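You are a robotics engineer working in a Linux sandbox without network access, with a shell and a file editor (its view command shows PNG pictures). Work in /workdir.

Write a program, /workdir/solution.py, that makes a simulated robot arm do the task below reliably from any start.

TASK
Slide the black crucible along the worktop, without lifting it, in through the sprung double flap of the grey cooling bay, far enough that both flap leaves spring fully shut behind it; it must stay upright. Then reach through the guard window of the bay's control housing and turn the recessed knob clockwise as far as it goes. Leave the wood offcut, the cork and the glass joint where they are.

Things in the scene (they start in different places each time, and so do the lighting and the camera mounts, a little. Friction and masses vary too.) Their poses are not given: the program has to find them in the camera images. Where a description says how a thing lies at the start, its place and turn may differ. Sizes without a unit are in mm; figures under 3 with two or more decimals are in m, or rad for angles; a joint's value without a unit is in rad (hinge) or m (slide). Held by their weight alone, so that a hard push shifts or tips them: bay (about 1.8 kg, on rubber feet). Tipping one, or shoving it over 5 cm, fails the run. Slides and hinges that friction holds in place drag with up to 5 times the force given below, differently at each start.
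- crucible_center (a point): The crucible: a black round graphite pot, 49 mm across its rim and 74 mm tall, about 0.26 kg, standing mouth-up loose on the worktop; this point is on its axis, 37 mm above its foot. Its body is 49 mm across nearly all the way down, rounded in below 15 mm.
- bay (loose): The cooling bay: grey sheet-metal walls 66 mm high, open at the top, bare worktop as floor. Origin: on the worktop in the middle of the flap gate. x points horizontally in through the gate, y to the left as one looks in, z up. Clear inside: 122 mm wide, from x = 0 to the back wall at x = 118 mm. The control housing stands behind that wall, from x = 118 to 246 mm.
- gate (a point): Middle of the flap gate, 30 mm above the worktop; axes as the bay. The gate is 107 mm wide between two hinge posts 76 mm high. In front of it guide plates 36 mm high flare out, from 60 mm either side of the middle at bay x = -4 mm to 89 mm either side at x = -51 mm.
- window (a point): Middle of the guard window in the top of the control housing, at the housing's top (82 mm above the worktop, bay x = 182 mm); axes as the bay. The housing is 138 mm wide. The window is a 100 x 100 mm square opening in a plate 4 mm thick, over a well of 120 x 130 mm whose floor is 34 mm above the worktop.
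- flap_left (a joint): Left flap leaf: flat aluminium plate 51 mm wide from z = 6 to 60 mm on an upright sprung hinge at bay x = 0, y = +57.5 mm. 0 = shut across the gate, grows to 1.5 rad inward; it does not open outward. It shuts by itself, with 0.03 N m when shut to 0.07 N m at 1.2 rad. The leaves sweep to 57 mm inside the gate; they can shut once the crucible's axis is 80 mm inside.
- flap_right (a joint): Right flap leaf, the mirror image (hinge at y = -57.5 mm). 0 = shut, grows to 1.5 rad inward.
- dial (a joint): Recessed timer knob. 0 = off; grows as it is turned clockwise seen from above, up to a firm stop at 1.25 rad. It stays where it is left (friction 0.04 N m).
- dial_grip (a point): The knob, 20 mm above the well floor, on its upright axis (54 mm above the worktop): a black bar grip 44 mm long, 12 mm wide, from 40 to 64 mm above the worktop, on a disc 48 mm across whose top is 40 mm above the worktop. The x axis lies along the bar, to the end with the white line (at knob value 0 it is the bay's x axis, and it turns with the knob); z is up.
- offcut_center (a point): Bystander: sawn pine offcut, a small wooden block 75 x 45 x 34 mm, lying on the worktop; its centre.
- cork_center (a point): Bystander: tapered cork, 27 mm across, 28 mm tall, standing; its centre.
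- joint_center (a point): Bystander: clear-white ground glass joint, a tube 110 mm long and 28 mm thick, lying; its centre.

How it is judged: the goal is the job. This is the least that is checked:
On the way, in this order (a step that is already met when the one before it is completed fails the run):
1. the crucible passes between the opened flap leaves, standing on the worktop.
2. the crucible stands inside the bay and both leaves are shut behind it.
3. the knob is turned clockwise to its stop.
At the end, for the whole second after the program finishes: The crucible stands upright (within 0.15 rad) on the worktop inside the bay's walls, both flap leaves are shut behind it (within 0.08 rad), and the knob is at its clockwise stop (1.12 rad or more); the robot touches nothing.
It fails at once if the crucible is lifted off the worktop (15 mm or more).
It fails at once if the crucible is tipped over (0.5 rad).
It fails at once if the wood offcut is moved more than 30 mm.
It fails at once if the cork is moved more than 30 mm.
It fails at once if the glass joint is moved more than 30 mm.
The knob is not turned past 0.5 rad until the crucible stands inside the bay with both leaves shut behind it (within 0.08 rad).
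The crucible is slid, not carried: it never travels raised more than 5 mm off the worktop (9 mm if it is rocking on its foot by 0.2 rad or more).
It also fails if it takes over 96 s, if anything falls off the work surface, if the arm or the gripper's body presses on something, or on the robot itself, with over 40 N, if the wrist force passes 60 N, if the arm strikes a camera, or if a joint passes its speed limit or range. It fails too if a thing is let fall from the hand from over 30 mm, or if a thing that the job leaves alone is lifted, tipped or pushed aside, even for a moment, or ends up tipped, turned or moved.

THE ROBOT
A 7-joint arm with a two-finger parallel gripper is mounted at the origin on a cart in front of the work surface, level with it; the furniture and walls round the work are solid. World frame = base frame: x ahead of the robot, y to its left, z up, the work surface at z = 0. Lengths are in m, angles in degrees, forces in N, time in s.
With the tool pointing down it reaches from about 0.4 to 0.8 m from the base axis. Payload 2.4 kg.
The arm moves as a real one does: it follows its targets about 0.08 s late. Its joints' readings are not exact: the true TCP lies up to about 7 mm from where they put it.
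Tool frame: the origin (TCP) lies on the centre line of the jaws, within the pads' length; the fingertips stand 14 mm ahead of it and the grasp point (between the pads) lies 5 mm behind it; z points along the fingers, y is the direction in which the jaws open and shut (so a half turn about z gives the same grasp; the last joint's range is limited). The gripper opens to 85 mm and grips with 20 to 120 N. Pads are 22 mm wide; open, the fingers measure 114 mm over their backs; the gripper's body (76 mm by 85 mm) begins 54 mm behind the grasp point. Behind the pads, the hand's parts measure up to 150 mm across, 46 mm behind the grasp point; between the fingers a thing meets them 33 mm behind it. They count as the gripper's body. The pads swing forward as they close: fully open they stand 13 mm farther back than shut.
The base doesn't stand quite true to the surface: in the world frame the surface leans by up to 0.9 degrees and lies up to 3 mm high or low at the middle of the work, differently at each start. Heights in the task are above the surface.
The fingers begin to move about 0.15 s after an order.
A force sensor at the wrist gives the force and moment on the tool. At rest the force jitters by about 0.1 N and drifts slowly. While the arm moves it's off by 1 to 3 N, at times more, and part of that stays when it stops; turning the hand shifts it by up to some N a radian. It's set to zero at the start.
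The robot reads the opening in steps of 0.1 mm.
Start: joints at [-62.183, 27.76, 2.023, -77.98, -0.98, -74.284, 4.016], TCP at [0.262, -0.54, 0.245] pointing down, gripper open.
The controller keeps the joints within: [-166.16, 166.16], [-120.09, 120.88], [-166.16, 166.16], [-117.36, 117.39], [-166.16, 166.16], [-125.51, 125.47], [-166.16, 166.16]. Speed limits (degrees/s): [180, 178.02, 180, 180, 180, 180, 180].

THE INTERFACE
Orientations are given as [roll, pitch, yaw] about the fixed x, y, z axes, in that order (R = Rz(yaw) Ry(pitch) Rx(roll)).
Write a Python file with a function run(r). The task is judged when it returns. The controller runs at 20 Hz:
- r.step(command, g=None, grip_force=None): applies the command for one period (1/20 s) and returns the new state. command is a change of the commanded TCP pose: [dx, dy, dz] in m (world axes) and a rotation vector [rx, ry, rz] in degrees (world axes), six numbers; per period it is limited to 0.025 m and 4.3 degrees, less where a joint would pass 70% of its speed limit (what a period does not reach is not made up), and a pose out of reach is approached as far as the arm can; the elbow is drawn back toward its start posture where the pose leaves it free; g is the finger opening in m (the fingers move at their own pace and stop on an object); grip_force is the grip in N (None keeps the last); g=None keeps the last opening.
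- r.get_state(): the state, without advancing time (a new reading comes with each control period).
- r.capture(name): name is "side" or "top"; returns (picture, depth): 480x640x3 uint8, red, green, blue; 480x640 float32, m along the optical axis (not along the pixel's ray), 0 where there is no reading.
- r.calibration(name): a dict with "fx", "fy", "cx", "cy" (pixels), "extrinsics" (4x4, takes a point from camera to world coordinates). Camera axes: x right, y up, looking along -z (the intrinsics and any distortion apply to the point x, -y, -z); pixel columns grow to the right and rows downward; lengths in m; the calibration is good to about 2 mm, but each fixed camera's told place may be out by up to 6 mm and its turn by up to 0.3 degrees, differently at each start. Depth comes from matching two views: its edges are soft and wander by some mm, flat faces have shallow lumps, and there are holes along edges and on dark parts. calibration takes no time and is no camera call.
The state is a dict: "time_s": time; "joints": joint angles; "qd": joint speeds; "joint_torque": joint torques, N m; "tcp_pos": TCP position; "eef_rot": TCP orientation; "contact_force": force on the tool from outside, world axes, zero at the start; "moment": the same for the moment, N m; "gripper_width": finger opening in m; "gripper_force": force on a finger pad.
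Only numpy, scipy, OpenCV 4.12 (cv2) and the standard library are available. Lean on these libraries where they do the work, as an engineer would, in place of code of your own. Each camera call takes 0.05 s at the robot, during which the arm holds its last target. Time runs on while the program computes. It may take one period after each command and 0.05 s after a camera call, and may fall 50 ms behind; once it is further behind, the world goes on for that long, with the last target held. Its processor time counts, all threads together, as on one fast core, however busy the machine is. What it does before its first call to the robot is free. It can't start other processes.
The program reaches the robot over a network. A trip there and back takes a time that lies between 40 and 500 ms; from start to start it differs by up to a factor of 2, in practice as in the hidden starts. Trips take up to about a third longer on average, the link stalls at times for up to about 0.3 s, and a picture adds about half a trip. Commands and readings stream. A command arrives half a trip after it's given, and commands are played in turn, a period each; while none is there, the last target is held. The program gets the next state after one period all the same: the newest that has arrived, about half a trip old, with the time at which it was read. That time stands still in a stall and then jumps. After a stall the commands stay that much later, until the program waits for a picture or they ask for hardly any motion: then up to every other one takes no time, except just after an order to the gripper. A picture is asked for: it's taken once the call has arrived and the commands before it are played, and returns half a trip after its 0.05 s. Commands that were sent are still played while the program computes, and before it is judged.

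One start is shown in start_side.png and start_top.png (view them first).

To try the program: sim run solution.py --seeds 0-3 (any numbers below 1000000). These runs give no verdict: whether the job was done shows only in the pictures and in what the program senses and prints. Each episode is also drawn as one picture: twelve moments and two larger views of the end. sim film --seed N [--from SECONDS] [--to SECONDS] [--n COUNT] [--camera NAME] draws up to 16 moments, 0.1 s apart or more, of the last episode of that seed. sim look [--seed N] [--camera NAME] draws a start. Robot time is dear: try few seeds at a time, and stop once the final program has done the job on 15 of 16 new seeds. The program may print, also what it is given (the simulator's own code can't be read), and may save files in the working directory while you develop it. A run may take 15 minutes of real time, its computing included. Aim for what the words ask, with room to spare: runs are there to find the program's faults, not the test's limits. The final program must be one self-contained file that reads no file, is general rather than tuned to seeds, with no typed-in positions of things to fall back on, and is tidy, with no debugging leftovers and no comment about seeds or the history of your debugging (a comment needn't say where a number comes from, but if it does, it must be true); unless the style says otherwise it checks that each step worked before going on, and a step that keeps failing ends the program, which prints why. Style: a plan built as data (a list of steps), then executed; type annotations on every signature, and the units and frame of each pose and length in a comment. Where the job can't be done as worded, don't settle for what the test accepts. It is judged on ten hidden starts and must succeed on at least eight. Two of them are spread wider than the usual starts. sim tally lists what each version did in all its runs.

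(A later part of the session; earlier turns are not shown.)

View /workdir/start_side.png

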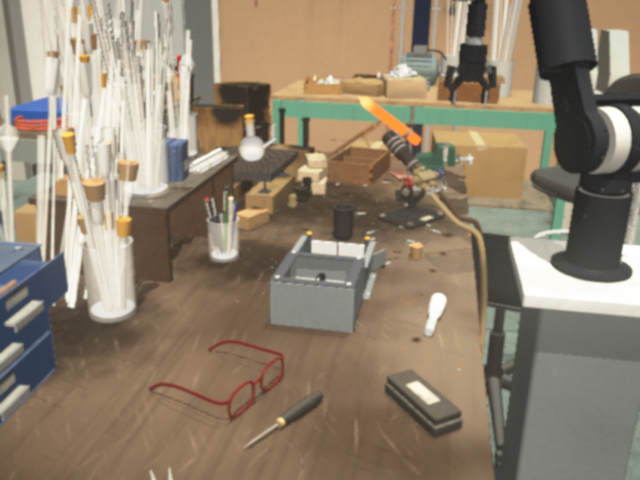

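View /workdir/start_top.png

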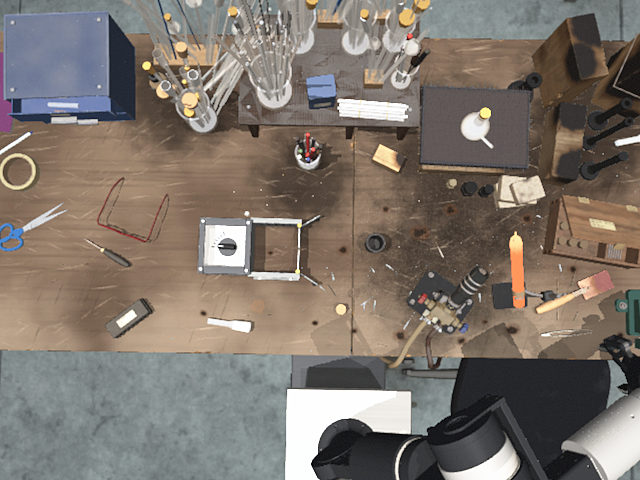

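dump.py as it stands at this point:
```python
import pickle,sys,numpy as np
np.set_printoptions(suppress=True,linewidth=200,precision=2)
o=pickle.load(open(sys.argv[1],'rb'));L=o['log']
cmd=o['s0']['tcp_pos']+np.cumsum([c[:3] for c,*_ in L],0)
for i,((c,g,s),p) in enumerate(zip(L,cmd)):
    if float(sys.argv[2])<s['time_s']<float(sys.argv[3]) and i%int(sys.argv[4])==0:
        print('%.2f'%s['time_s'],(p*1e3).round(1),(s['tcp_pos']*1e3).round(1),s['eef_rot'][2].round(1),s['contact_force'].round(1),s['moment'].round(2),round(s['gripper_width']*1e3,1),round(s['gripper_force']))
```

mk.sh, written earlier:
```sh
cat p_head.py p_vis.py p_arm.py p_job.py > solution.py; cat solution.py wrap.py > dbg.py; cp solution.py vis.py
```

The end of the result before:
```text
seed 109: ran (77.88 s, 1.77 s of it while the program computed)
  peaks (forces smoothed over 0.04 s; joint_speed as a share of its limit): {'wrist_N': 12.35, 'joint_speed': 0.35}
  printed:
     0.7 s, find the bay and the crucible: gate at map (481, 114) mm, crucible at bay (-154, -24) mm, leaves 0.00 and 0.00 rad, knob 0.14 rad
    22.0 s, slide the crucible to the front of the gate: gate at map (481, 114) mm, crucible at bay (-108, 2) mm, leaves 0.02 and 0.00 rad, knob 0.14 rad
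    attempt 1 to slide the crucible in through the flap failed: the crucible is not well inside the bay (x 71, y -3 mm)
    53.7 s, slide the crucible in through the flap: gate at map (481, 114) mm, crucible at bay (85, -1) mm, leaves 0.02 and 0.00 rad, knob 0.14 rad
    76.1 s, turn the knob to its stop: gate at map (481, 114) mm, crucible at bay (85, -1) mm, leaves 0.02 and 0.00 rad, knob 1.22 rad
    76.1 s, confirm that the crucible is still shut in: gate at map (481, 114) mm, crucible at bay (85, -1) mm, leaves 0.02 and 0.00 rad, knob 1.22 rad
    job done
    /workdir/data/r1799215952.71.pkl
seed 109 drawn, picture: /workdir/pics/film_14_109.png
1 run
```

```bash
cd /workdir; sim run solution.py --seeds 300-307 > o1.txt; grep -v -e 'find the bay' -e 'in through the flap:' -e 'its stop:' -e printed -e drawn o1.txt; grep 'find the bay' o1.txt
```

```text
seed 300: ran (62.69 s, 1.6 s of it while the program computed)
  peaks (forces smoothed over 0.04 s; joint_speed as a share of its limit): {'wrist_N': 11.17, 'joint_speed': 0.36}
    20.7 s, slide the crucible to the front of the gate: gate at map (523, 77) mm, crucible at bay (-102, -1) mm, leaves -0.04 and -0.02 rad, knob 0.18 rad
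    60.9 s, confirm that the crucible is still shut in: gate at map (523, 76) mm, crucible at bay (86, -0) mm, leaves -0.02 and -0.02 rad, knob 1.26 rad
    job done
seed 301: ran (67.08 s, 2.02 s of it while the program computed)
  peaks (forces smoothed over 0.04 s; joint_speed as a share of its limit): {'wrist_N': 14.88, 'joint_speed': 0.36}
    22.8 s, slide the crucible to the front of the gate: gate at map (475, 148) mm, crucible at bay (-108, 3) mm, leaves 0.02 and 0.00 rad, knob 0.02 rad
    65.3 s, confirm that the crucible is still shut in: gate at map (475, 148) mm, crucible at bay (89, -1) mm, leaves 0.02 and 0.00 rad, knob 1.22 rad
    job done
seed 302: ran (65.77 s, 1.75 s of it while the program computed)
  peaks (forces smoothed over 0.04 s; joint_speed as a share of its limit): {'wrist_N': 12.63, 'joint_speed': 0.37}
    22.9 s, slide the crucible to the front of the gate: gate at map (466, 205) mm, crucible at bay (-103, -8) mm, leaves -0.02 and -0.02 rad, knob 0.24 rad
    64.0 s, confirm that the crucible is still shut in: gate at map (466, 205) mm, crucible at bay (85, -2) mm, leaves -0.02 and -0.02 rad, knob 1.22 rad
    job done
seed 303: ran (64.8 s, 1.76 s of it while the program computed)
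  peaks (forces smoothed over 0.04 s; joint_speed as a share of its limit): {'wrist_N': 14.08, 'joint_speed': 0.36}
    22.4 s, slide the crucible to the front of the gate: gate at map (545, 17) mm, crucible at bay (-101, -6) mm, leaves 0.00 and 0.00 rad, knob 0.08 rad
    63.0 s, confirm that the crucible is still shut in: gate at map (545, 17) mm, crucible at bay (87, -3) mm, leaves 0.00 and 0.00 rad, knob 1.26 rad
    job done
seed 304: ran (65.88 s, 1.65 s of it while the program computed)
  peaks (forces smoothed over 0.04 s; joint_speed as a share of its limit): {'wrist_N': 14.33, 'joint_speed': 0.36}
    24.1 s, slide the crucible to the front of the gate: gate at map (563, 55) mm, crucible at bay (-95, 0) mm, leaves 0.02 and 0.00 rad, knob 0.14 rad
    64.2 s, confirm that the crucible is still shut in: gate at map (562, 55) mm, crucible at bay (87, -1) mm, leaves 0.00 and 0.00 rad, knob 1.26 rad
    job done
seed 305: ran (70.04 s, 1.78 s of it while the program computed)
  peaks (forces smoothed over 0.04 s; joint_speed as a share of its limit): {'wrist_N': 10.74, 'joint_speed': 0.36}
    25.2 s, slide the crucible to the front of the gate: gate at map (529, 222) mm, crucible at bay (-94, -2) mm, leaves 0.00 and 0.00 rad, knob 0.04 rad
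    68.3 s, confirm that the crucible is still shut in: gate at map (528, 220) mm, crucible at bay (90, -2) mm, leaves 0.02 and 0.00 rad, knob 1.24 rad
    job done
seed 306: ran (65.48 s, 1.79 s of it while the program computed)
  peaks (forces smoothed over 0.04 s; joint_speed as a share of its limit): {'wrist_N': 14.32, 'joint_speed': 0.36}
    23.0 s, slide the crucible to the front of the gate: gate at map (536, 96) mm, crucible at bay (-99, -3) mm, leaves 0.00 and 0.00 rad, knob 0.02 rad
    63.8 s, confirm that the crucible is still shut in: gate at map (536, 96) mm, crucible at bay (86, -2) mm, leaves 0.00 and 0.00 rad, knob 1.26 rad
    job done
seed 307: ran (66.48 s, 1.71 s of it while the program computed)
  peaks (forces smoothed over 0.04 s; joint_speed as a share of its limit): {'wrist_N': 12.72, 'joint_speed': 0.36}
    24.1 s, slide the crucible to the front of the gate: gate at map (539, 230) mm, crucible at bay (-93, -5) mm, leaves -0.02 and -0.02 rad, knob 0.08 rad
    64.7 s, confirm that the crucible is still shut in: gate at map (539, 229) mm, crucible at bay (89, -2) mm, leaves 0.00 and 0.00 rad, knob 1.22 rad
    job done
8 run
     0.7 s, find the bay and the crucible: gate at map (523, 77) mm, crucible at bay (-145, 27) mm, leaves -0.04 and -0.02 rad, knob 0.18 rad
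     0.8 s, find the bay and the crucible: gate at map (475, 148) mm, crucible at bay (-134, 18) mm, leaves 0.02 and 0.00 rad, knob 0.02 rad
     0.7 s, find the bay and the crucible: gate at map (466, 205) mm, crucible at bay (-185, -21) mm, leaves -0.02 and -0.02 rad, knob 0.24 rad
     0.8 s, find the bay and the crucible: gate at map (545, 17) mm, crucible at bay (-139, -33) mm, leaves 0.00 and 0.00 rad, knob 0.08 rad
     0.7 s, find the bay and the crucible: gate at map (562, 55) mm, crucible at bay (-184, 23) mm, leaves 0.00 and 0.00 rad, knob 0.14 rad
     0.8 s, find the bay and the crucible: gate at map (529, 222) mm, crucible at bay (-193, 7) mm, leaves 0.00 and 0.00 rad, knob 0.04 rad
     0.8 s, find the bay and the crucible: gate at map (536, 96) mm, crucible at bay (-127, 28) mm, leaves 0.00 and 0.00 rad, knob 0.02 rad
     0.7 s, find the bay and the crucible: gate at map (539, 230) mm, crucible at bay (-184, -31) mm, leaves -0.04 and -0.02 rad, knob 0.08 rad
```

```bash
cd /workdir; sim run solution.py --seeds 308-315 > o2.txt; grep -v -e 'in through the flap:' -e 'its stop:' -e printed -e drawn -e 'front of the gate:' o2.txt; sim tally
for s in $(seq 300 315); do sim look --seed $s --camera top >/dev/null; done
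python3 - <<'E'
import cv2,glob,numpy as np
T=[]
for s in range(300,316):
    e=cv2.resize(cv2.imread(glob.glob(f'pics/film_*_{s}.png')[-1])[675:,:600],(640,480),interpolation=cv2.INTER_CUBIC)
    a=cv2.imread(f'pics/look_{s}.png');sl=np.s_[130:350,130:420]
    T.append(np.hstack([a[sl],cv2.convertScaleAbs(e[sl],alpha=1.35)]))
cv2.imwrite('m.png',np.vstack([np.hstack((T+[T[0]*0]*2)[i:i+3]) for i in range(0,18,3)]))
E
```

View /workdir/m.png

```text
seed 308: ran (82.38 s, 2.08 s of it while the program computed)
  peaks (forces smoothed over 0.04 s; joint_speed as a share of its limit): {'wrist_N': 13.65, 'joint_speed': 0.36}
     0.9 s, find the bay and the crucible: gate at map (556, 125) mm, crucible at bay (-182, -36) mm, leaves -0.04 and -0.02 rad, knob 0.22 rad
    attempt 1 to slide the crucible in through the flap failed: the crucible is not well inside the bay (x 68, y -2 mm)
    80.6 s, confirm that the crucible is still shut in: gate at map (556, 148) mm, crucible at bay (85, -1) mm, leaves -0.02 and -0.02 rad, knob 1.22 rad
    job done
seed 309: ran (67.2 s, 1.74 s of it while the program computed)
  peaks (forces smoothed over 0.04 s; joint_speed as a share of its limit): {'wrist_N': 12.48, 'joint_speed': 0.37}
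     0.8 s, find the bay and the crucible: gate at map (580, 130) mm, crucible at bay (-182, 9) mm, leaves 0.00 and 0.00 rad, knob 0.30 rad
    65.5 s, confirm that the crucible is still shut in: gate at map (580, 130) mm, crucible at bay (84, 0) mm, leaves 0.00 and 0.00 rad, knob 1.22 rad
    job done
seed 310: ran (68.33 s, 1.51 s of it while the program computed)
  peaks (forces smoothed over 0.04 s; joint_speed as a share of its limit): {'wrist_N': 13.57, 'joint_speed': 0.36}
     0.8 s, find the bay and the crucible: gate at map (554, 170) mm, crucible at bay (-183, -22) mm, leaves -0.02 and -0.02 rad, knob 0.14 rad
    66.6 s, confirm that the crucible is still shut in: gate at map (553, 170) mm, crucible at bay (89, -3) mm, leaves -0.02 and -0.02 rad, knob 1.24 rad
    job done
seed 311: ran (64.7 s, 1.51 s of it while the program computed)
  peaks (forces smoothed over 0.04 s; joint_speed as a share of its limit): {'wrist_N': 12.01, 'joint_speed': 0.36}
     0.6 s, find the bay and the crucible: gate at map (558, 34) mm, crucible at bay (-191, 23) mm, leaves -0.02 and -0.02 rad, knob 0.06 rad
    63.0 s, confirm that the crucible is still shut in: gate at map (558, 34) mm, crucible at bay (88, -3) mm, leaves 0.00 and 0.00 rad, knob 1.24 rad
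    job done
seed 312: ran (66.48 s, 1.65 s of it while the program computed)
  peaks (forces smoothed over 0.04 s; joint_speed as a share of its limit): {'wrist_N': 12.8, 'joint_speed': 0.36}
     0.9 s, find the bay and the crucible: gate at map (494, 118) mm, crucible at bay (-158, -20) mm, leaves 0.00 and 0.00 rad, knob 0.28 rad
    64.7 s, confirm that the crucible is still shut in: gate at map (494, 118) mm, crucible at bay (86, -2) mm, leaves 0.02 and 0.00 rad, knob 1.24 rad
    job done
seed 313: ran (64.44 s, 1.8 s of it while the program computed)
  peaks (forces smoothed over 0.04 s; joint_speed as a share of its limit): {'wrist_N': 11.27, 'joint_speed': 0.36}
     0.6 s, find the bay and the crucible: gate at map (557, 198) mm, crucible at bay (-153, -15) mm, leaves 0.02 and -0.02 rad, knob -0.04 rad
    62.8 s, confirm that the crucible is still shut in: gate at map (557, 198) mm, crucible at bay (88, -1) mm, leaves 0.02 and -0.02 rad, knob 1.22 rad
    job done
seed 314: ran (67.44 s, 1.74 s of it while the program computed)
  peaks (forces smoothed over 0.04 s; joint_speed as a share of its limit): {'wrist_N': 14.05, 'joint_speed': 0.38}
     0.8 s, find the bay and the crucible: gate at map (479, 135) mm, crucible at bay (-190, -20) mm, leaves 0.00 and 0.00 rad, knob 0.26 rad
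    65.7 s, confirm that the crucible is still shut in: gate at map (479, 135) mm, crucible at bay (87, -2) mm, leaves 0.00 and 0.00 rad, knob 1.22 rad
    job done
seed 315: ran (60.98 s, 1.81 s of it while the program computed)
  peaks (forces smoothed over 0.04 s; joint_speed as a share of its limit): {'wrist_N': 12.19, 'joint_speed': 0.37}
     0.6 s, find the bay and the crucible: gate at map (592, 38) mm, crucible at bay (-126, 16) mm, leaves 0.02 and 0.02 rad, knob 0.14 rad
    59.3 s, confirm that the crucible is still shut in: gate at map (592, 38) mm, crucible at bay (87, -1) mm, leaves 0.02 and 0.02 rad, knob 1.24 rad
    job done
8 run
version 1, grab.py: 4 runs, on seeds 0-3; peak wrist force 0 N, highest fall 0 mm, largest shift of a thing to be left alone 2 mm
version 2, dbg.py: 1 runs, on seeds 0; peak wrist force 13 N, highest fall 0 mm, largest shift of a thing to be left alone 1 mm
version 3, dbg.py: 3 runs, on seeds 11,20,30; peak wrist force 20 N, highest fall 0 mm, largest shift of a thing to be left alone 2 mm
version 4, solution.py: 4 runs, on seeds 200-203; peak wrist force 14 N, highest fall 0 mm, largest shift of a thing to be left alone 2 mm
version 5, fault.py: 1 runs, on seeds 20; peak wrist force 44 N, highest fall 0 mm, largest shift of a thing to be left alone 2 mm
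version 6, fault.py: 1 runs, on seeds 109; peak wrist force 12 N, highest fall 0 mm, largest shift of a thing to be left alone 2 mm
version 7, solution.py as it stands: 16 runs, on seeds 300-315; peak wrist force 15 N, highest fall 0 mm, largest shift of a thing to be left alone 2 mm
[ WARN:0@0.072] global loadsave.cpp:275 findDecoder imread_('pics/look_300.png'): can't open/read file: check file path/integrity
Traceback (most recent call last):
  File "<stdin>", line 6, in <module>
TypeError: 'NoneType' object is not subscriptable
```

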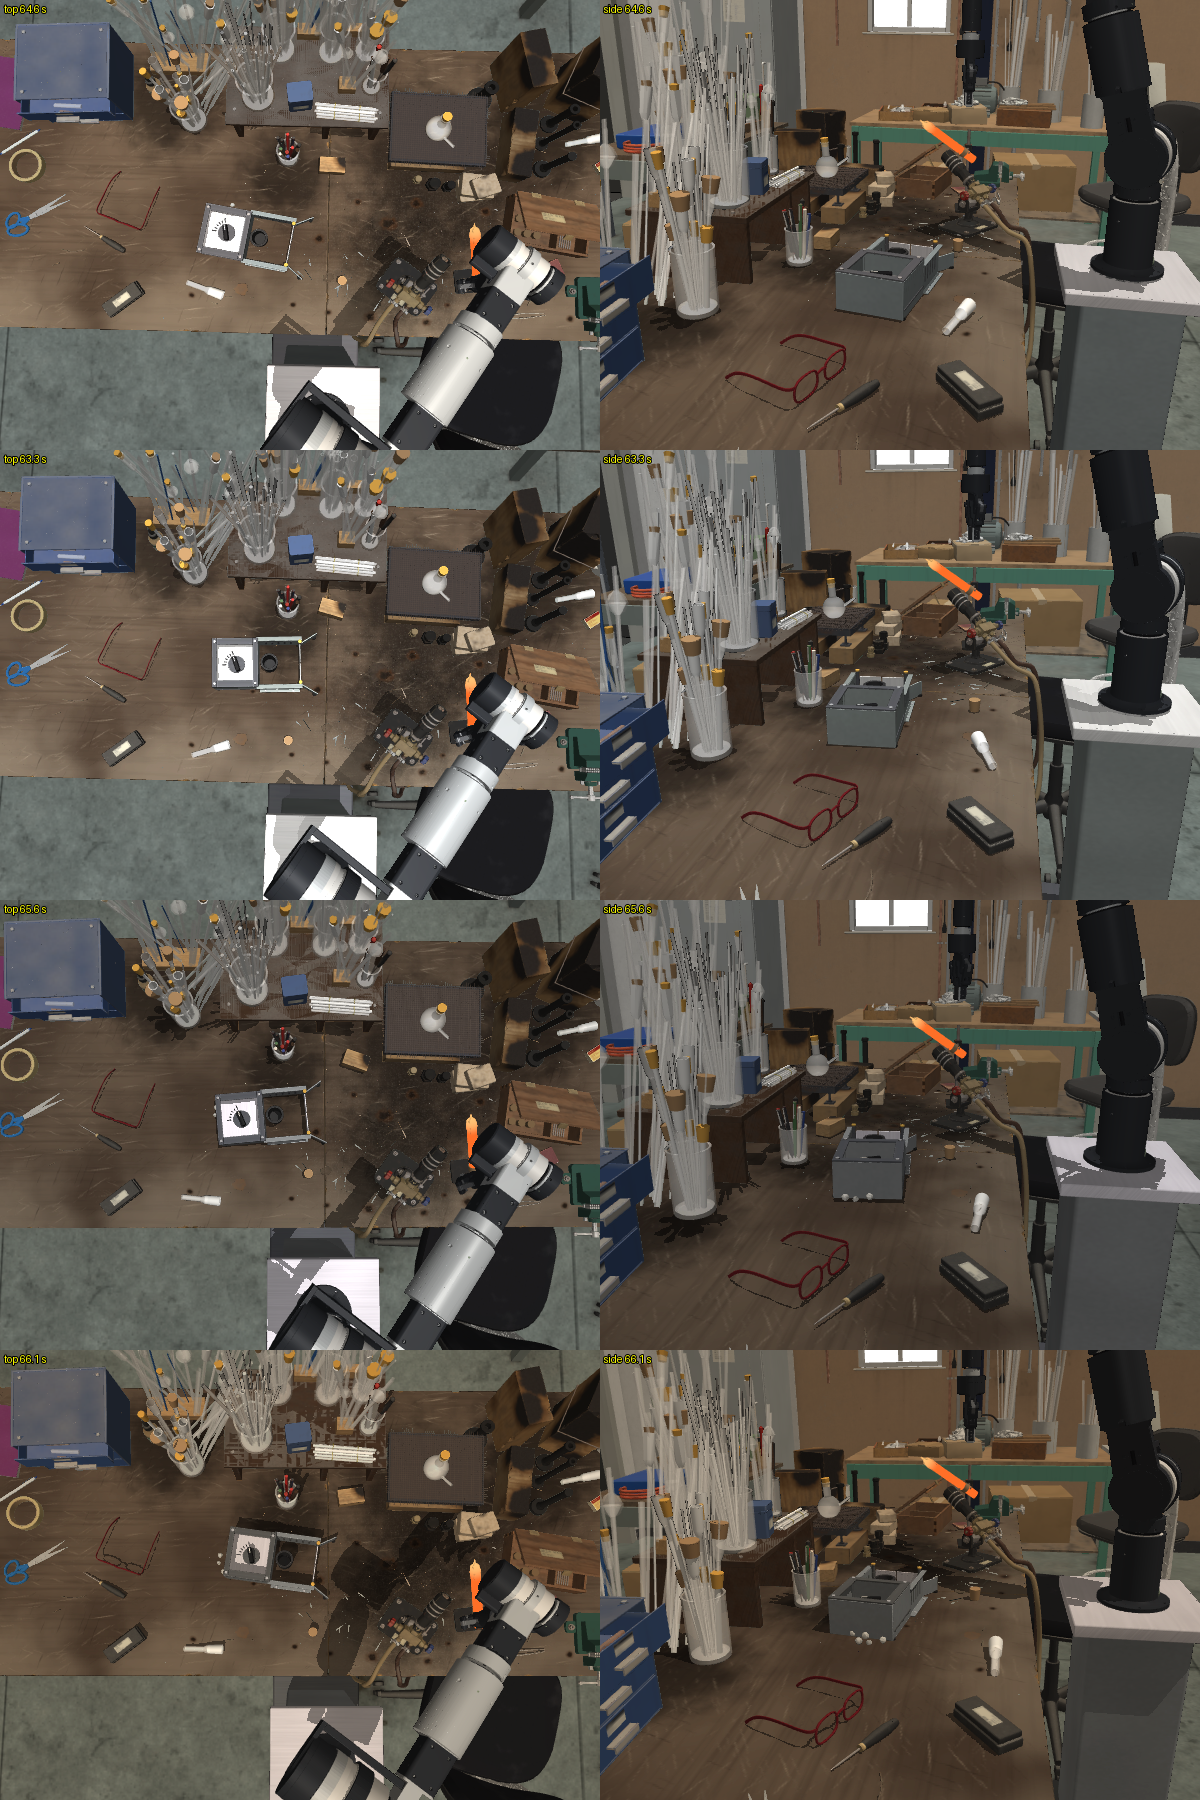

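```bash
cd /workdir; sim look --seed 300 --camera top; grep -A9 'seed 308: ran' o2.txt; sim run dbg.py --seeds 308 | tee o3.txt; f=$(ls -t data/r*.pkl|head -1); python3 dump.py $f 30 39 3; python3 dump.py $f 60 72 4 | awk '{print}' | head -45
python3 - <<'E'
import cv2,glob,numpy as np
T=[cv2.convertScaleAbs(cv2.resize(cv2.imread(sorted(glob.glob(f'pics/film_*_{s}.png'))[0])[675:,:600][125:325,120:390],None,fx=1.5,fy=1.5,interpolation=cv2.INTER_CUBIC),alpha=1.35) for s in range(300,316)]
cv2.imwrite('m.png',np.vstack([np.hstack(T[i:i+4]) for i in range(0,16,4)]))
E
```

View /workdir/m.png

```text
picture: /workdir/pics/look_128.png
seed 308: ran (82.38 s, 2.08 s of it while the program computed)
  peaks (forces smoothed over 0.04 s; joint_speed as a share of its limit): {'wrist_N': 13.65, 'joint_speed': 0.36}
  printed:
     0.9 s, find the bay and the crucible: gate at map (556, 125) mm, crucible at bay (-182, -36) mm, leaves -0.04 and -0.02 rad, knob 0.22 rad
    24.9 s, slide the crucible to the front of the gate: gate at map (556, 125) mm, crucible at bay (-101, 1) mm, leaves -0.04 and -0.02 rad, knob 0.22 rad
    attempt 1 to slide the crucible in through the flap failed: the crucible is not well inside the bay (x 68, y -2 mm)
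    57.6 s, slide the crucible in through the flap: gate at map (556, 148) mm, crucible at bay (85, -1) mm, leaves 0.00 and -0.02 rad, knob 0.22 rad
    80.6 s, turn the knob to its stop: gate at map (556, 148) mm, crucible at bay (85, -1) mm, leaves -0.02 and -0.02 rad, knob 1.22 rad
    80.6 s, confirm that the crucible is still shut in: gate at map (556, 148) mm, crucible at bay (85, -1) mm, leaves -0.02 and -0.02 rad, knob 1.22 rad
    job done
seed 308: ran (67.3 s, 1.8 s of it while the program computed)
  peaks (forces smoothed over 0.04 s; joint_speed as a share of its limit): {'wrist_N': 12.81, 'joint_speed': 0.36}
  printed:
     0.8 s, find the bay and the crucible: gate at map (556, 125) mm, crucible at bay (-182, -36) mm, leaves -0.04 and -0.02 rad, knob 0.22 rad
    24.6 s, slide the crucible to the front of the gate: gate at map (556, 125) mm, crucible at bay (-101, 1) mm, leaves -0.04 and -0.02 rad, knob 0.22 rad
    43.1 s, slide the crucible in through the flap: gate at map (556, 125) mm, crucible at bay (87, -2) mm, leaves -0.04 and -0.02 rad, knob 0.22 rad
    65.6 s, turn the knob to its stop: gate at map (556, 125) mm, crucible at bay (88, -2) mm, leaves -0.04 and 0.00 rad, knob 1.22 rad
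    65.6 s, confirm that the crucible is still shut in: gate at map (556, 125) mm, crucible at bay (88, -2) mm, leaves -0.04 and 0.00 rad, knob 1.22 rad
    job done
    /workdir/data/r1799216646.21.pkl
seed 308 drawn, picture: /workdir/pics/film_31_308.png
1 run
30.14 [556.   29.4  61. ] [555.7  29.   61.9] 89.8 [-0.2 -0.3 -0. ] [0.02 0.   0.01] 68.0 0
30.29 [556.   29.4  61. ] [555.3  29.   61.7] 89.8 [-0.1 -0.1 -0.1] [-0.01  0.01  0.01] 68.0 0
30.44 [556.   29.4  61. ] [555.5  29.   61.6] 89.8 [-0.2 -0.2 -0.1] [-0.    0.02  0.02] 68.0 0
30.60 [556.   29.4  61. ] [556.   29.   61.8] 89.8 [-0.2 -0.1 -0.1] [-0.01  0.02  0.01] 68.0 0
30.74 [556.   29.4  61. ] [556.1  29.1  61.9] 89.8 [-0.3 -0.1 -0. ] [-0.02  0.    0.02] 68.0 0
30.88 [556.   29.4  61. ] [556.2  29.1  61.9] 89.8 [-0.3 -0.1 -0.2] [-0.01 -0.    0.02] 65.0 0
31.04 [556.   29.4  61. ] [556.2  29.1  61.9] 89.8 [-0.3 -0.1 -0.2] [0.01 0.01 0.02] 56.7 0
31.18 [556.   29.4  61. ] [556.2  29.1  62. ] 89.8 [-0.2 -0.2 -0.2] [-0.01  0.01  0.  ] 50.0 0
31.34 [556.   29.4  61. ] [556.3  29.   62.3] 89.8 [-0.4 -0.4  1.3] [-0.03 -0.02  0.03] 46.8 41
31.47 [556.   29.4  61. ] [556.3  29.   62.3] 89.8 [ 0.5 -0.3  2.4] [-0.01 -0.2   0.01] 46.8 41
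31.62 [556.2  29.4  61. ] [556.3  29.   62.3] 89.8 [ 0.2 -0.2  3.9] [-0.01 -0.16  0.02] 46.8 41
31.77 [556.5  29.4  61. ] [556.3  29.   62.3] 89.8 [ 0.1 -0.1  5.1] [ 0.03 -0.13  0.02] 46.8 41
31.95 [556.5  29.5  61. ] [556.3  29.   62.3] 89.8 [-1.5 -0.1  6.9] [0.03 0.26 0.02] 46.8 41
32.08 [556.5  30.   61. ] [556.5  29.   62.3] 89.8 [-2.3 -0.   8. ] [0.04 0.46 0.  ] 46.8 41
32.24 [556.5  31.1  61.1] [556.6  29.   62.3] 89.8 [-2.2 -0.2  7.8] [0.02 0.43 0.01] 46.8 41
32.39 [556.5  32.8  61.2] [556.5  29.1  62.3] 89.8 [-2.2 -1.   7.3] [-0.12  0.44 -0.01] 46.8 41
32.52 [556.5  35.1  61.2] [556.7  29.4  62.3] 89.8 [-1.  -1.7  5.6] [-0.28  0.16  0.01] 46.8 41
32.67 [556.6  37.8  61.2] [556.8  30.8  62.3] 89.8 [-0.3 -1.6  5.1] [-0.26  0.01  0.  ] 46.8 41
32.84 [556.6  41.1  61.2] [556.9  33.3  62.3] 89.8 [-0.7 -1.6  4.8] [-0.26  0.01  0.01] 46.8 41
32.99 [556.6  44.8  61.2] [557.   36.   62.3] 89.8 [-0.3 -1.7  4.9] [-0.25  0.02  0.01] 46.8 41
33.15 [556.6  48.9  61.2] [557.   39.3  62.3] 89.8 [-0.4 -1.9  4.2] [-0.26 -0.02  0.  ] 46.8 41
33.29 [556.6  53.4  61.2] [557.   42.7  62.3] 89.8 [-0.5 -1.9  5.1] [-0.24 -0.    0.01] 46.8 41
33.44 [556.6  58.3  61.2] [557.   46.7  62.3] 89.8 [-0.4 -1.5  4.9] [-0.26  0.01  0.01] 46.8 41
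33.60 [556.6  63.5  61.1] [557.   51.4  62.2] 89.8 [-0.4 -1.5  4.9] [-0.27  0.    0.01] 46.8 41
33.74 [556.6  69.   61.1] [557.   55.8  62.2] 89.8 [-0.7 -1.5  5.2] [-0.27  0.    0.02] 46.8 41
33.90 [556.7  74.7  61.1] [557.   61.2  62.2] 89.8 [-0.3 -1.8  4.8] [-0.26 -0.01  0.01] 46.8 41
34.04 [556.7  80.7  61.1] [557.   66.3  62.2] 89.8 [-0.3 -1.9  5.1] [-0.27 -0.    0.  ] 46.8 41
34.17 [556.7  86.9  61.1] [557.   71.3  62.2] 89.8 [-0.7 -1.6  4.9] [-0.25  0.01  0.02] 46.8 41
34.33 [556.7  93.2  61.1] [557.   77.4  62.2] 89.8 [-0.4 -1.7  5.1] [-0.25  0.01 -0.02] 46.8 41
34.48 [556.7  99.7  61.1] [557.   83.4  62.2] 89.8 [-0.3 -1.4  5. ] [-0.28 -0.    0.02] 46.8 41
34.63 [556.7 106.3  61.1] [557.   89.6  62.2] 89.8 [-0.2 -1.3  4.9] [-0.25  0.01  0.01] 46.8 41
34.78 [556.8 113.   61. ] [557.   95.9  62.1] 89.7 [-0.5 -1.6  5.1] [-0.24 -0.01  0.02] 46.8 41
34.94 [556.8 119.8  61. ] [556.9 102.9  62.1] 89.7 [-0.2 -1.5  4.8] [-0.26  0.01  0.01] 46.8 41
35.09 [556.8 126.5  61. ] [556.9 109.2  62.1] 89.7 [-0.4 -3.3  5.2] [-0.52 -0.01  0.  ] 46.8 41
35.25 [556.8 133.2  61. ] [556.9 116.   62.1] 89.7 [-0.2 -3.6  5.5] [-0.56  0.01  0.02] 46.8 41
35.40 [556.8 139.9  61. ] [557.  122.7  62.1] 89.7 [-0.5 -3.3  5.5] [-0.61 -0.02  0.02] 46.8 41
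35.54 [556.9 146.5  61. ] [557.  128.9  62.1] 89.7 [-0.3 -3.8  5.4] [-0.62 -0.    0.02] 46.8 41
35.69 [556.9 153.   61. ] [556.8 135.   62.1] 89.7 [-0.1 -6.3  5.8] [-1.12  0.02  0.01] 46.8 43
35.84 [556.9 159.4  61. ] [557.  140.7  62.1] 89.6 [-0.7 -6.4  5.1] [-1.18 -0.01  0.  ] 46.8 43
35.98 [556.9 165.6  61. ] [556.9 146.1  62.1] 89.6 [-1.3 -7.7  6.8] [-1.33  0.09  0.01] 46.8 44
36.12 [556.9 171.5  61. ] [557.2 151.5  62.1] 89.5 [ 0.1 -9.6  5.5] [-1.71 -0.11 -0.01] 46.8 45
36.30 [557.  177.3  61. ] [557.6 157.9  62.3] 89.5 [  0.3 -10.4   6.9] [-1.84 -0.17 -0.05] 46.8 45
36.43 [557.  182.8  61.1] [557.8 163.2  62.4] 89.5 [  0.3 -10.7   6.8] [-1.89 -0.21 -0.06] 46.8 45
36.59 [557.  188.   61.1] [558.  169.4  62.5] 89.5 [  0.6 -10.1   7.6] [-1.79 -0.2  -0.06] 46.8 45
36.74 [557.  192.8  61.2] [558.  175.5  62.5] 89.5 [ 0.4 -9.3  7.7] [-1.61 -0.22 -0.07] 46.8 45
36.89 [557.  197.4  61.2] [557.9 181.1  62.5] 89.5 [ 0.4 -9.3  6.4] [-1.63 -0.16 -0.07] 46.8 45
37.02 [557.  201.5  61.2] [557.9 186.1  62.3] 89.5 [ 1.6 -6.3  2.7] [-1.13 -0.5  -0.11] 46.8 44
37.19 [557.  205.2  61.2] [557.2 194.5  61.9] 89.8 [ 0.2 -0.7  1.9] [-0.1   0.01 -0.01] 46.8 42
37.34 [557.  208.4  61.1] [556.8 200.1  61.9] 89.9 [-0.3 -1.4  2.1] [-0.14 -0.    0.01] 46.8 42
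37.49 [557.1 211.2  61. ] [556.8 204.   61.9] 89.8 [-0.5 -1.   1.6] [-0.13  0.02  0.01] 46.8 42
37.62 [557.1 213.4  60.9] [556.9 207.   61.9] 89.8 [-0.4 -1.1  1.7] [-0.14 -0.01  0.01] 46.8 42
37.79 [557.1 215.1  60.9] [557.  210.1  61.9] 89.8 [-0.2 -1.   1.6] [-0.15  0.02  0.01] 46.8 42
37.94 [557.1 216.3  60.8] [557.1 212.4  61.9] 89.8 [-0.4 -1.1  1.6] [-0.17  0.02  0.01] 46.8 42
38.10 [557.1 216.8  60.7] [557.2 214.4  61.9] 89.8 [-0.6 -1.1  2. ] [-0.17  0.02  0.02] 46.8 42
38.24 [557.1 216.8  60.7] [557.3 215.6  61.9] 89.8 [-0.5 -1.3  2.7] [-0.19  0.01  0.  ] 46.8 42
38.38 [557.1 216.8  60.7] [557.3 216.2  61.9] 89.8 [-0.5 -1.3  3.6] [-0.23  0.04  0.  ] 46.8 42
38.53 [557.1 216.8  60.7] [557.3 216.5  61.9] 89.8 [-0.4 -1.8  4.6] [-0.25  0.05  0.01] 46.8 42
38.68 [557.1 216.8  60.7] [557.3 216.5  61.9] 89.8 [-0.4 -1.7  5.3] [-0.27  0.02  0.  ] 46.8 42
38.84 [557.1 216.8  60.7] [557.3 216.5  61.9] 89.8 [-0.4 -1.9  5.2] [-0.29 -0.03  0.  ] 46.8 42
38.96 [557.1 216.8  60.7] [557.3 216.5  61.9] 89.8 [-0.2 -2.   5.4] [-0.31 -0.03  0.02] 46.8 42
60.08 [554.1 311.9  57.6] [554.6 311.8  58.5] 20.1 [-0.3  2.1 -0. ] [0.5  0.06 0.03] 11.3 26
60.27 [554.1 311.9  57.6] [554.6 311.8  58.5] 19.4 [ 0.9  2.9 -1.1] [ 0.59 -0.13  0.04] 11.3 26
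60.43 [554.1 311.9  57.5] [554.6 311.8  58.5] 18.9 [ 1.4  3.2 -1.4] [ 0.69 -0.26  0.05] 11.3 26
60.67 [554.1 312.   57.5] [554.5 311.8  58.6] 18.1 [ 2.6  3.6 -2. ] [ 0.74 -0.45  0.29] 11.3 26
60.88 [554.1 312.   57.5] [554.5 311.8  58.6] 17.4 [ 3.1  3.6 -2.2] [ 0.79 -0.58  0.48] 11.3 28
61.07 [554.1 312.   57.5] [554.5 311.8  58.6] 16.9 [ 2.9  3.5 -1.6] [ 0.78 -0.51  0.61] 11.3 30
61.27 [554.1 312.   57.5] [554.5 311.8  58.6] 17.8 [ 3.5  3.6 -2.1] [ 0.78 -0.67  0.36] 11.3 26
61.47 [554.1 312.   57.5] [554.  309.9  58.2] 17.8 [ 0.1 -0.6 -0.4] [-0.02  0.02 -0.03] 27.1 0
61.67 [554.1 312.   72.1] [554.  310.7  58.4] 17.9 [ 0.1 -0.3 -0.3] [-0.    0.02 -0.02] 30.0 0
61.88 [554.1 312.  125.1] [554.1 311.3  58.7] 18.0 [-0.  -0.6 -1. ] [-0.    0.02 -0.01] 30.0 0
62.07 [554.1 312.  195.4] [552.2 310.4  80.8] 18.0 [ 0.5 -0.6 -1.6] [ 0.01  0.02 -0.02] 30.0 0
62.27 [554.1 312.  259.9] [553.2 310.9 141.5] 18.0 [-0.2 -0.1 -0.5] [-0.01  0.02 -0.02] 30.0 0
62.48 [554.1 312.  295.6] [553.7 311.2 216.4] 18.0 [-0.8 -0.7 -0. ] [ 0.01  0.02 -0.  ] 30.0 0
62.67 [552.  303.5 297.9] [554.2 311.5 273.9] 18.0 [-0.4 -0.5  0.5] [-0.01  0.03 -0.03] 30.0 0
62.87 [543.2 268.6 300.4] [554.6 311.7 299.7] 18.0 [-0.  -0.2  0.7] [0.01 0.   0.  ] 30.0 0
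63.05 [529.  212.3 304.3] [550.4 300.5 298. ] 18.2 [-0.1  0.5 -1.1] [ 0.08  0.01 -0.02] 30.0 0
63.27 [510.9 140.5 309.3] [539.1 254.9 301.6] 18.2 [ 0.4  0.1 -0.2] [ 0.03  0.01 -0.01] 30.0 0
63.48 [490.4  59.1 315. ] [523.6 193.5 306.3] 18.2 [ 0.2 -0.  -0.1] [ 0.01  0.01 -0.02] 30.0 0
63.67 [469.  -26.  320.9] [504.7 118.4 311.8] 18.2 [ 0.9  0.7 -0.4] [ 0.    0.01 -0.02] 30.0 0
63.87 [ 448.1 -108.9  326.7] [484.6  38.9 317.6] 18.2 [-0.3 -0.6  0.8] [-0.01  0.01 -0.  ] 30.0 0
64.05 [ 429.3 -183.6  331.9] [465.6 -39.2 323.1] 18.1 [-0.5 -0.7 -0.5] [-0.    0.03 -0.01] 30.0 0
64.27 [ 414.  -244.3  336.1] [ 442.  -127.5  328.7] 18.1 [-0.2 -0.7  0.2] [-0.03  0.02 -0.02] 30.0 0
64.47 [ 403.8 -285.1  339. ] [ 423.9 -199.5  334.1] 18.0 [ 0.1 -0.1  0.3] [-0.02  0.01 -0.02] 30.0 0
64.67 [ 400. -300.  340.] [ 409.2 -258.1  337.9] 17.9 [-0.3 -0.9 -0.3] [-0.02  0.03 -0.01] 30.0 0
```

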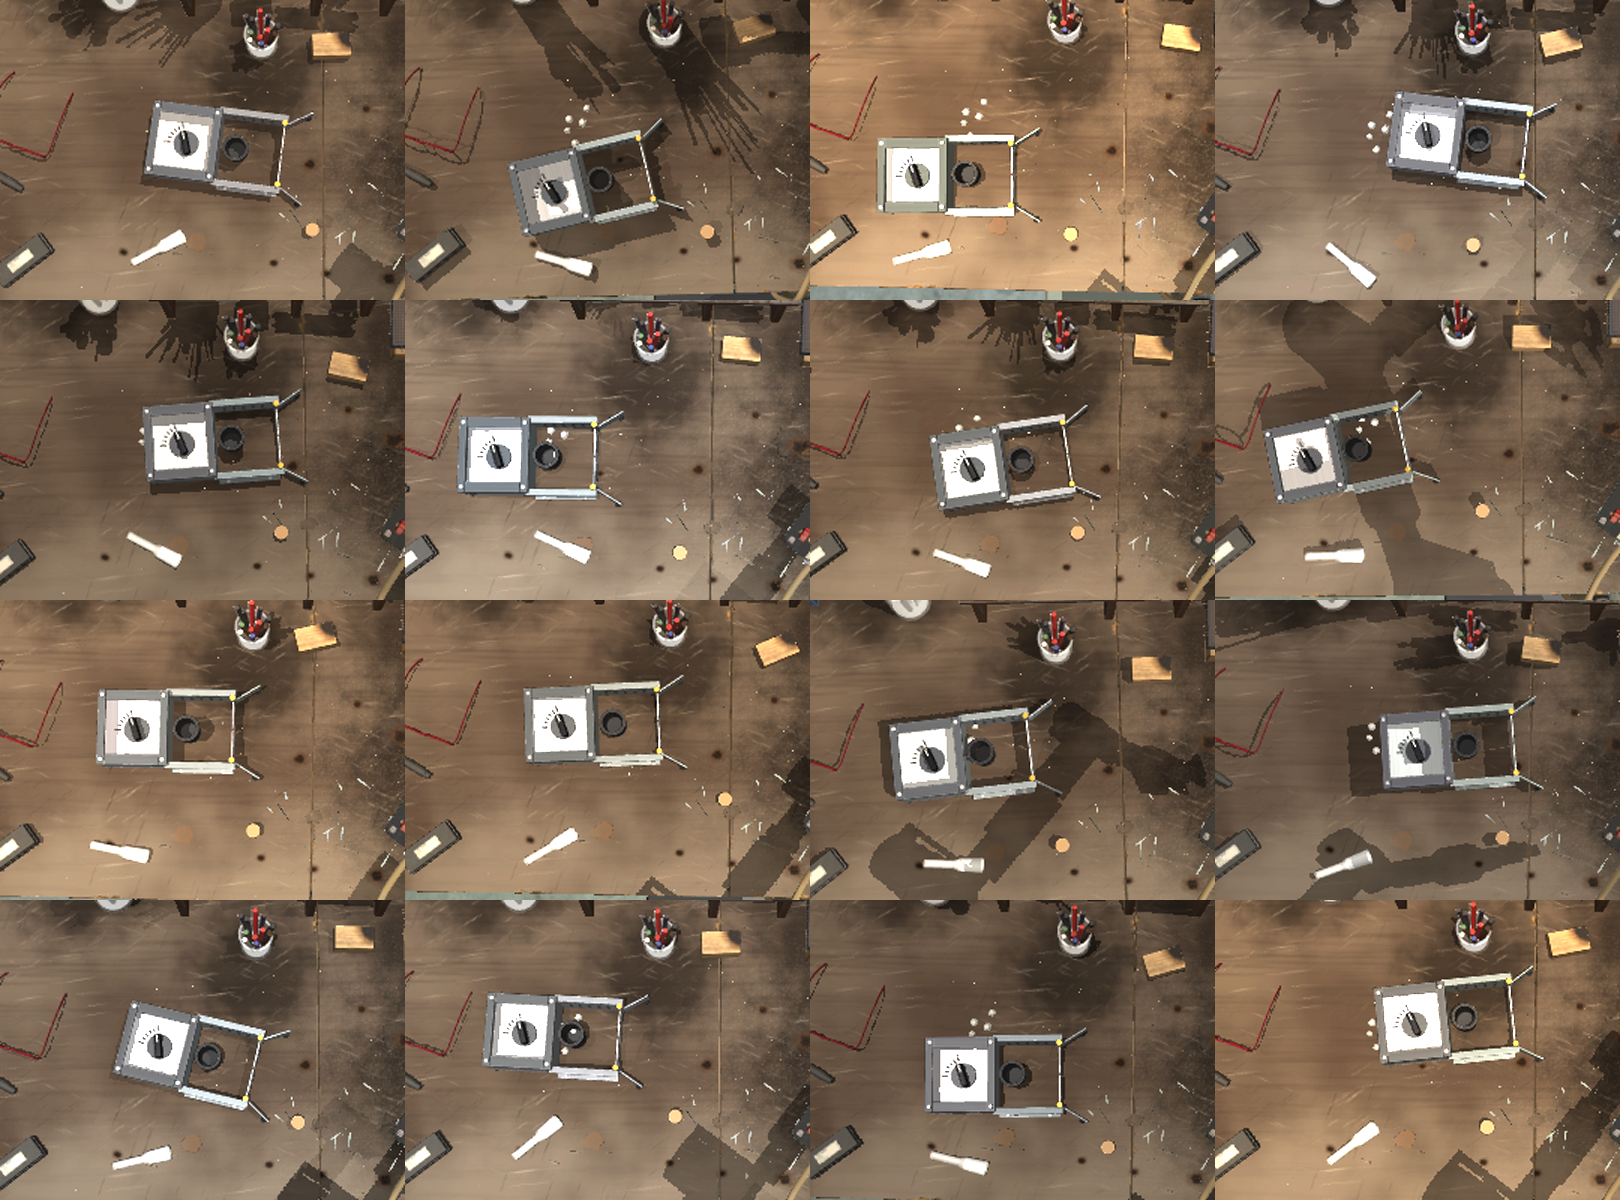

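```bash
cd /workdir; python3 - <<'E'
import ast,re
s=open('solution.py').read();t=ast.parse(s)
print('unannotated',[f.name for f in ast.walk(t) if isinstance(f,ast.FunctionDef) and (f.returns is None or any(a.annotation is None for a in f.args.args if a.arg!='self'))])
print('unused',[n for n in re.findall(r'^([A-Z_]+) =',s,re.M)+re.findall(r'def (\w+)',s) if len(re.findall(r'\b'+n+r'\b',s))<2], re.findall(r'seed|debug|open\(',s), len(s.splitlines()))
E
mkdir -p scratch; mv p_*.py wrap.py dbg.py fault.py grab.py viz.py v2.py vis.py tv.py sc.py rim.py cork.py plot.py dump.py pics.py mk.sh o?.txt [abcm].png data scratch/; sim tally solution.py; ls
```

```text
unannotated []
unused [] [] 765
version 1, grab.py: 4 runs, on seeds 0-3; peak wrist force 0 N, highest fall 0 mm, largest shift of a thing to be left alone 2 mm
version 2, dbg.py: 1 runs, on seeds 0; peak wrist force 13 N, highest fall 0 mm, largest shift of a thing to be left alone 1 mm
version 3, dbg.py: 3 runs, on seeds 11,20,30; peak wrist force 20 N, highest fall 0 mm, largest shift of a thing to be left alone 2 mm
version 4, solution.py: 4 runs, on seeds 200-203; peak wrist force 14 N, highest fall 0 mm, largest shift of a thing to be left alone 2 mm
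version 5, fault.py: 1 runs, on seeds 20; peak wrist force 44 N, highest fall 0 mm, largest shift of a thing to be left alone 2 mm
version 6, fault.py: 1 runs, on seeds 109; peak wrist force 12 N, highest fall 0 mm, largest shift of a thing to be left alone 2 mm
version 7, solution.py as it stands: 16 runs, on seeds 300-315; peak wrist force 15 N, highest fall 0 mm, largest shift of a thing to be left alone 2 mm
version 8, dbg.py: 1 runs, on seeds 308; peak wrist force 13 N, highest fall 0 mm, largest shift of a thing to be left alone 2 mm
pics
scratch
solution.py
start_side.png
start_top.png
```

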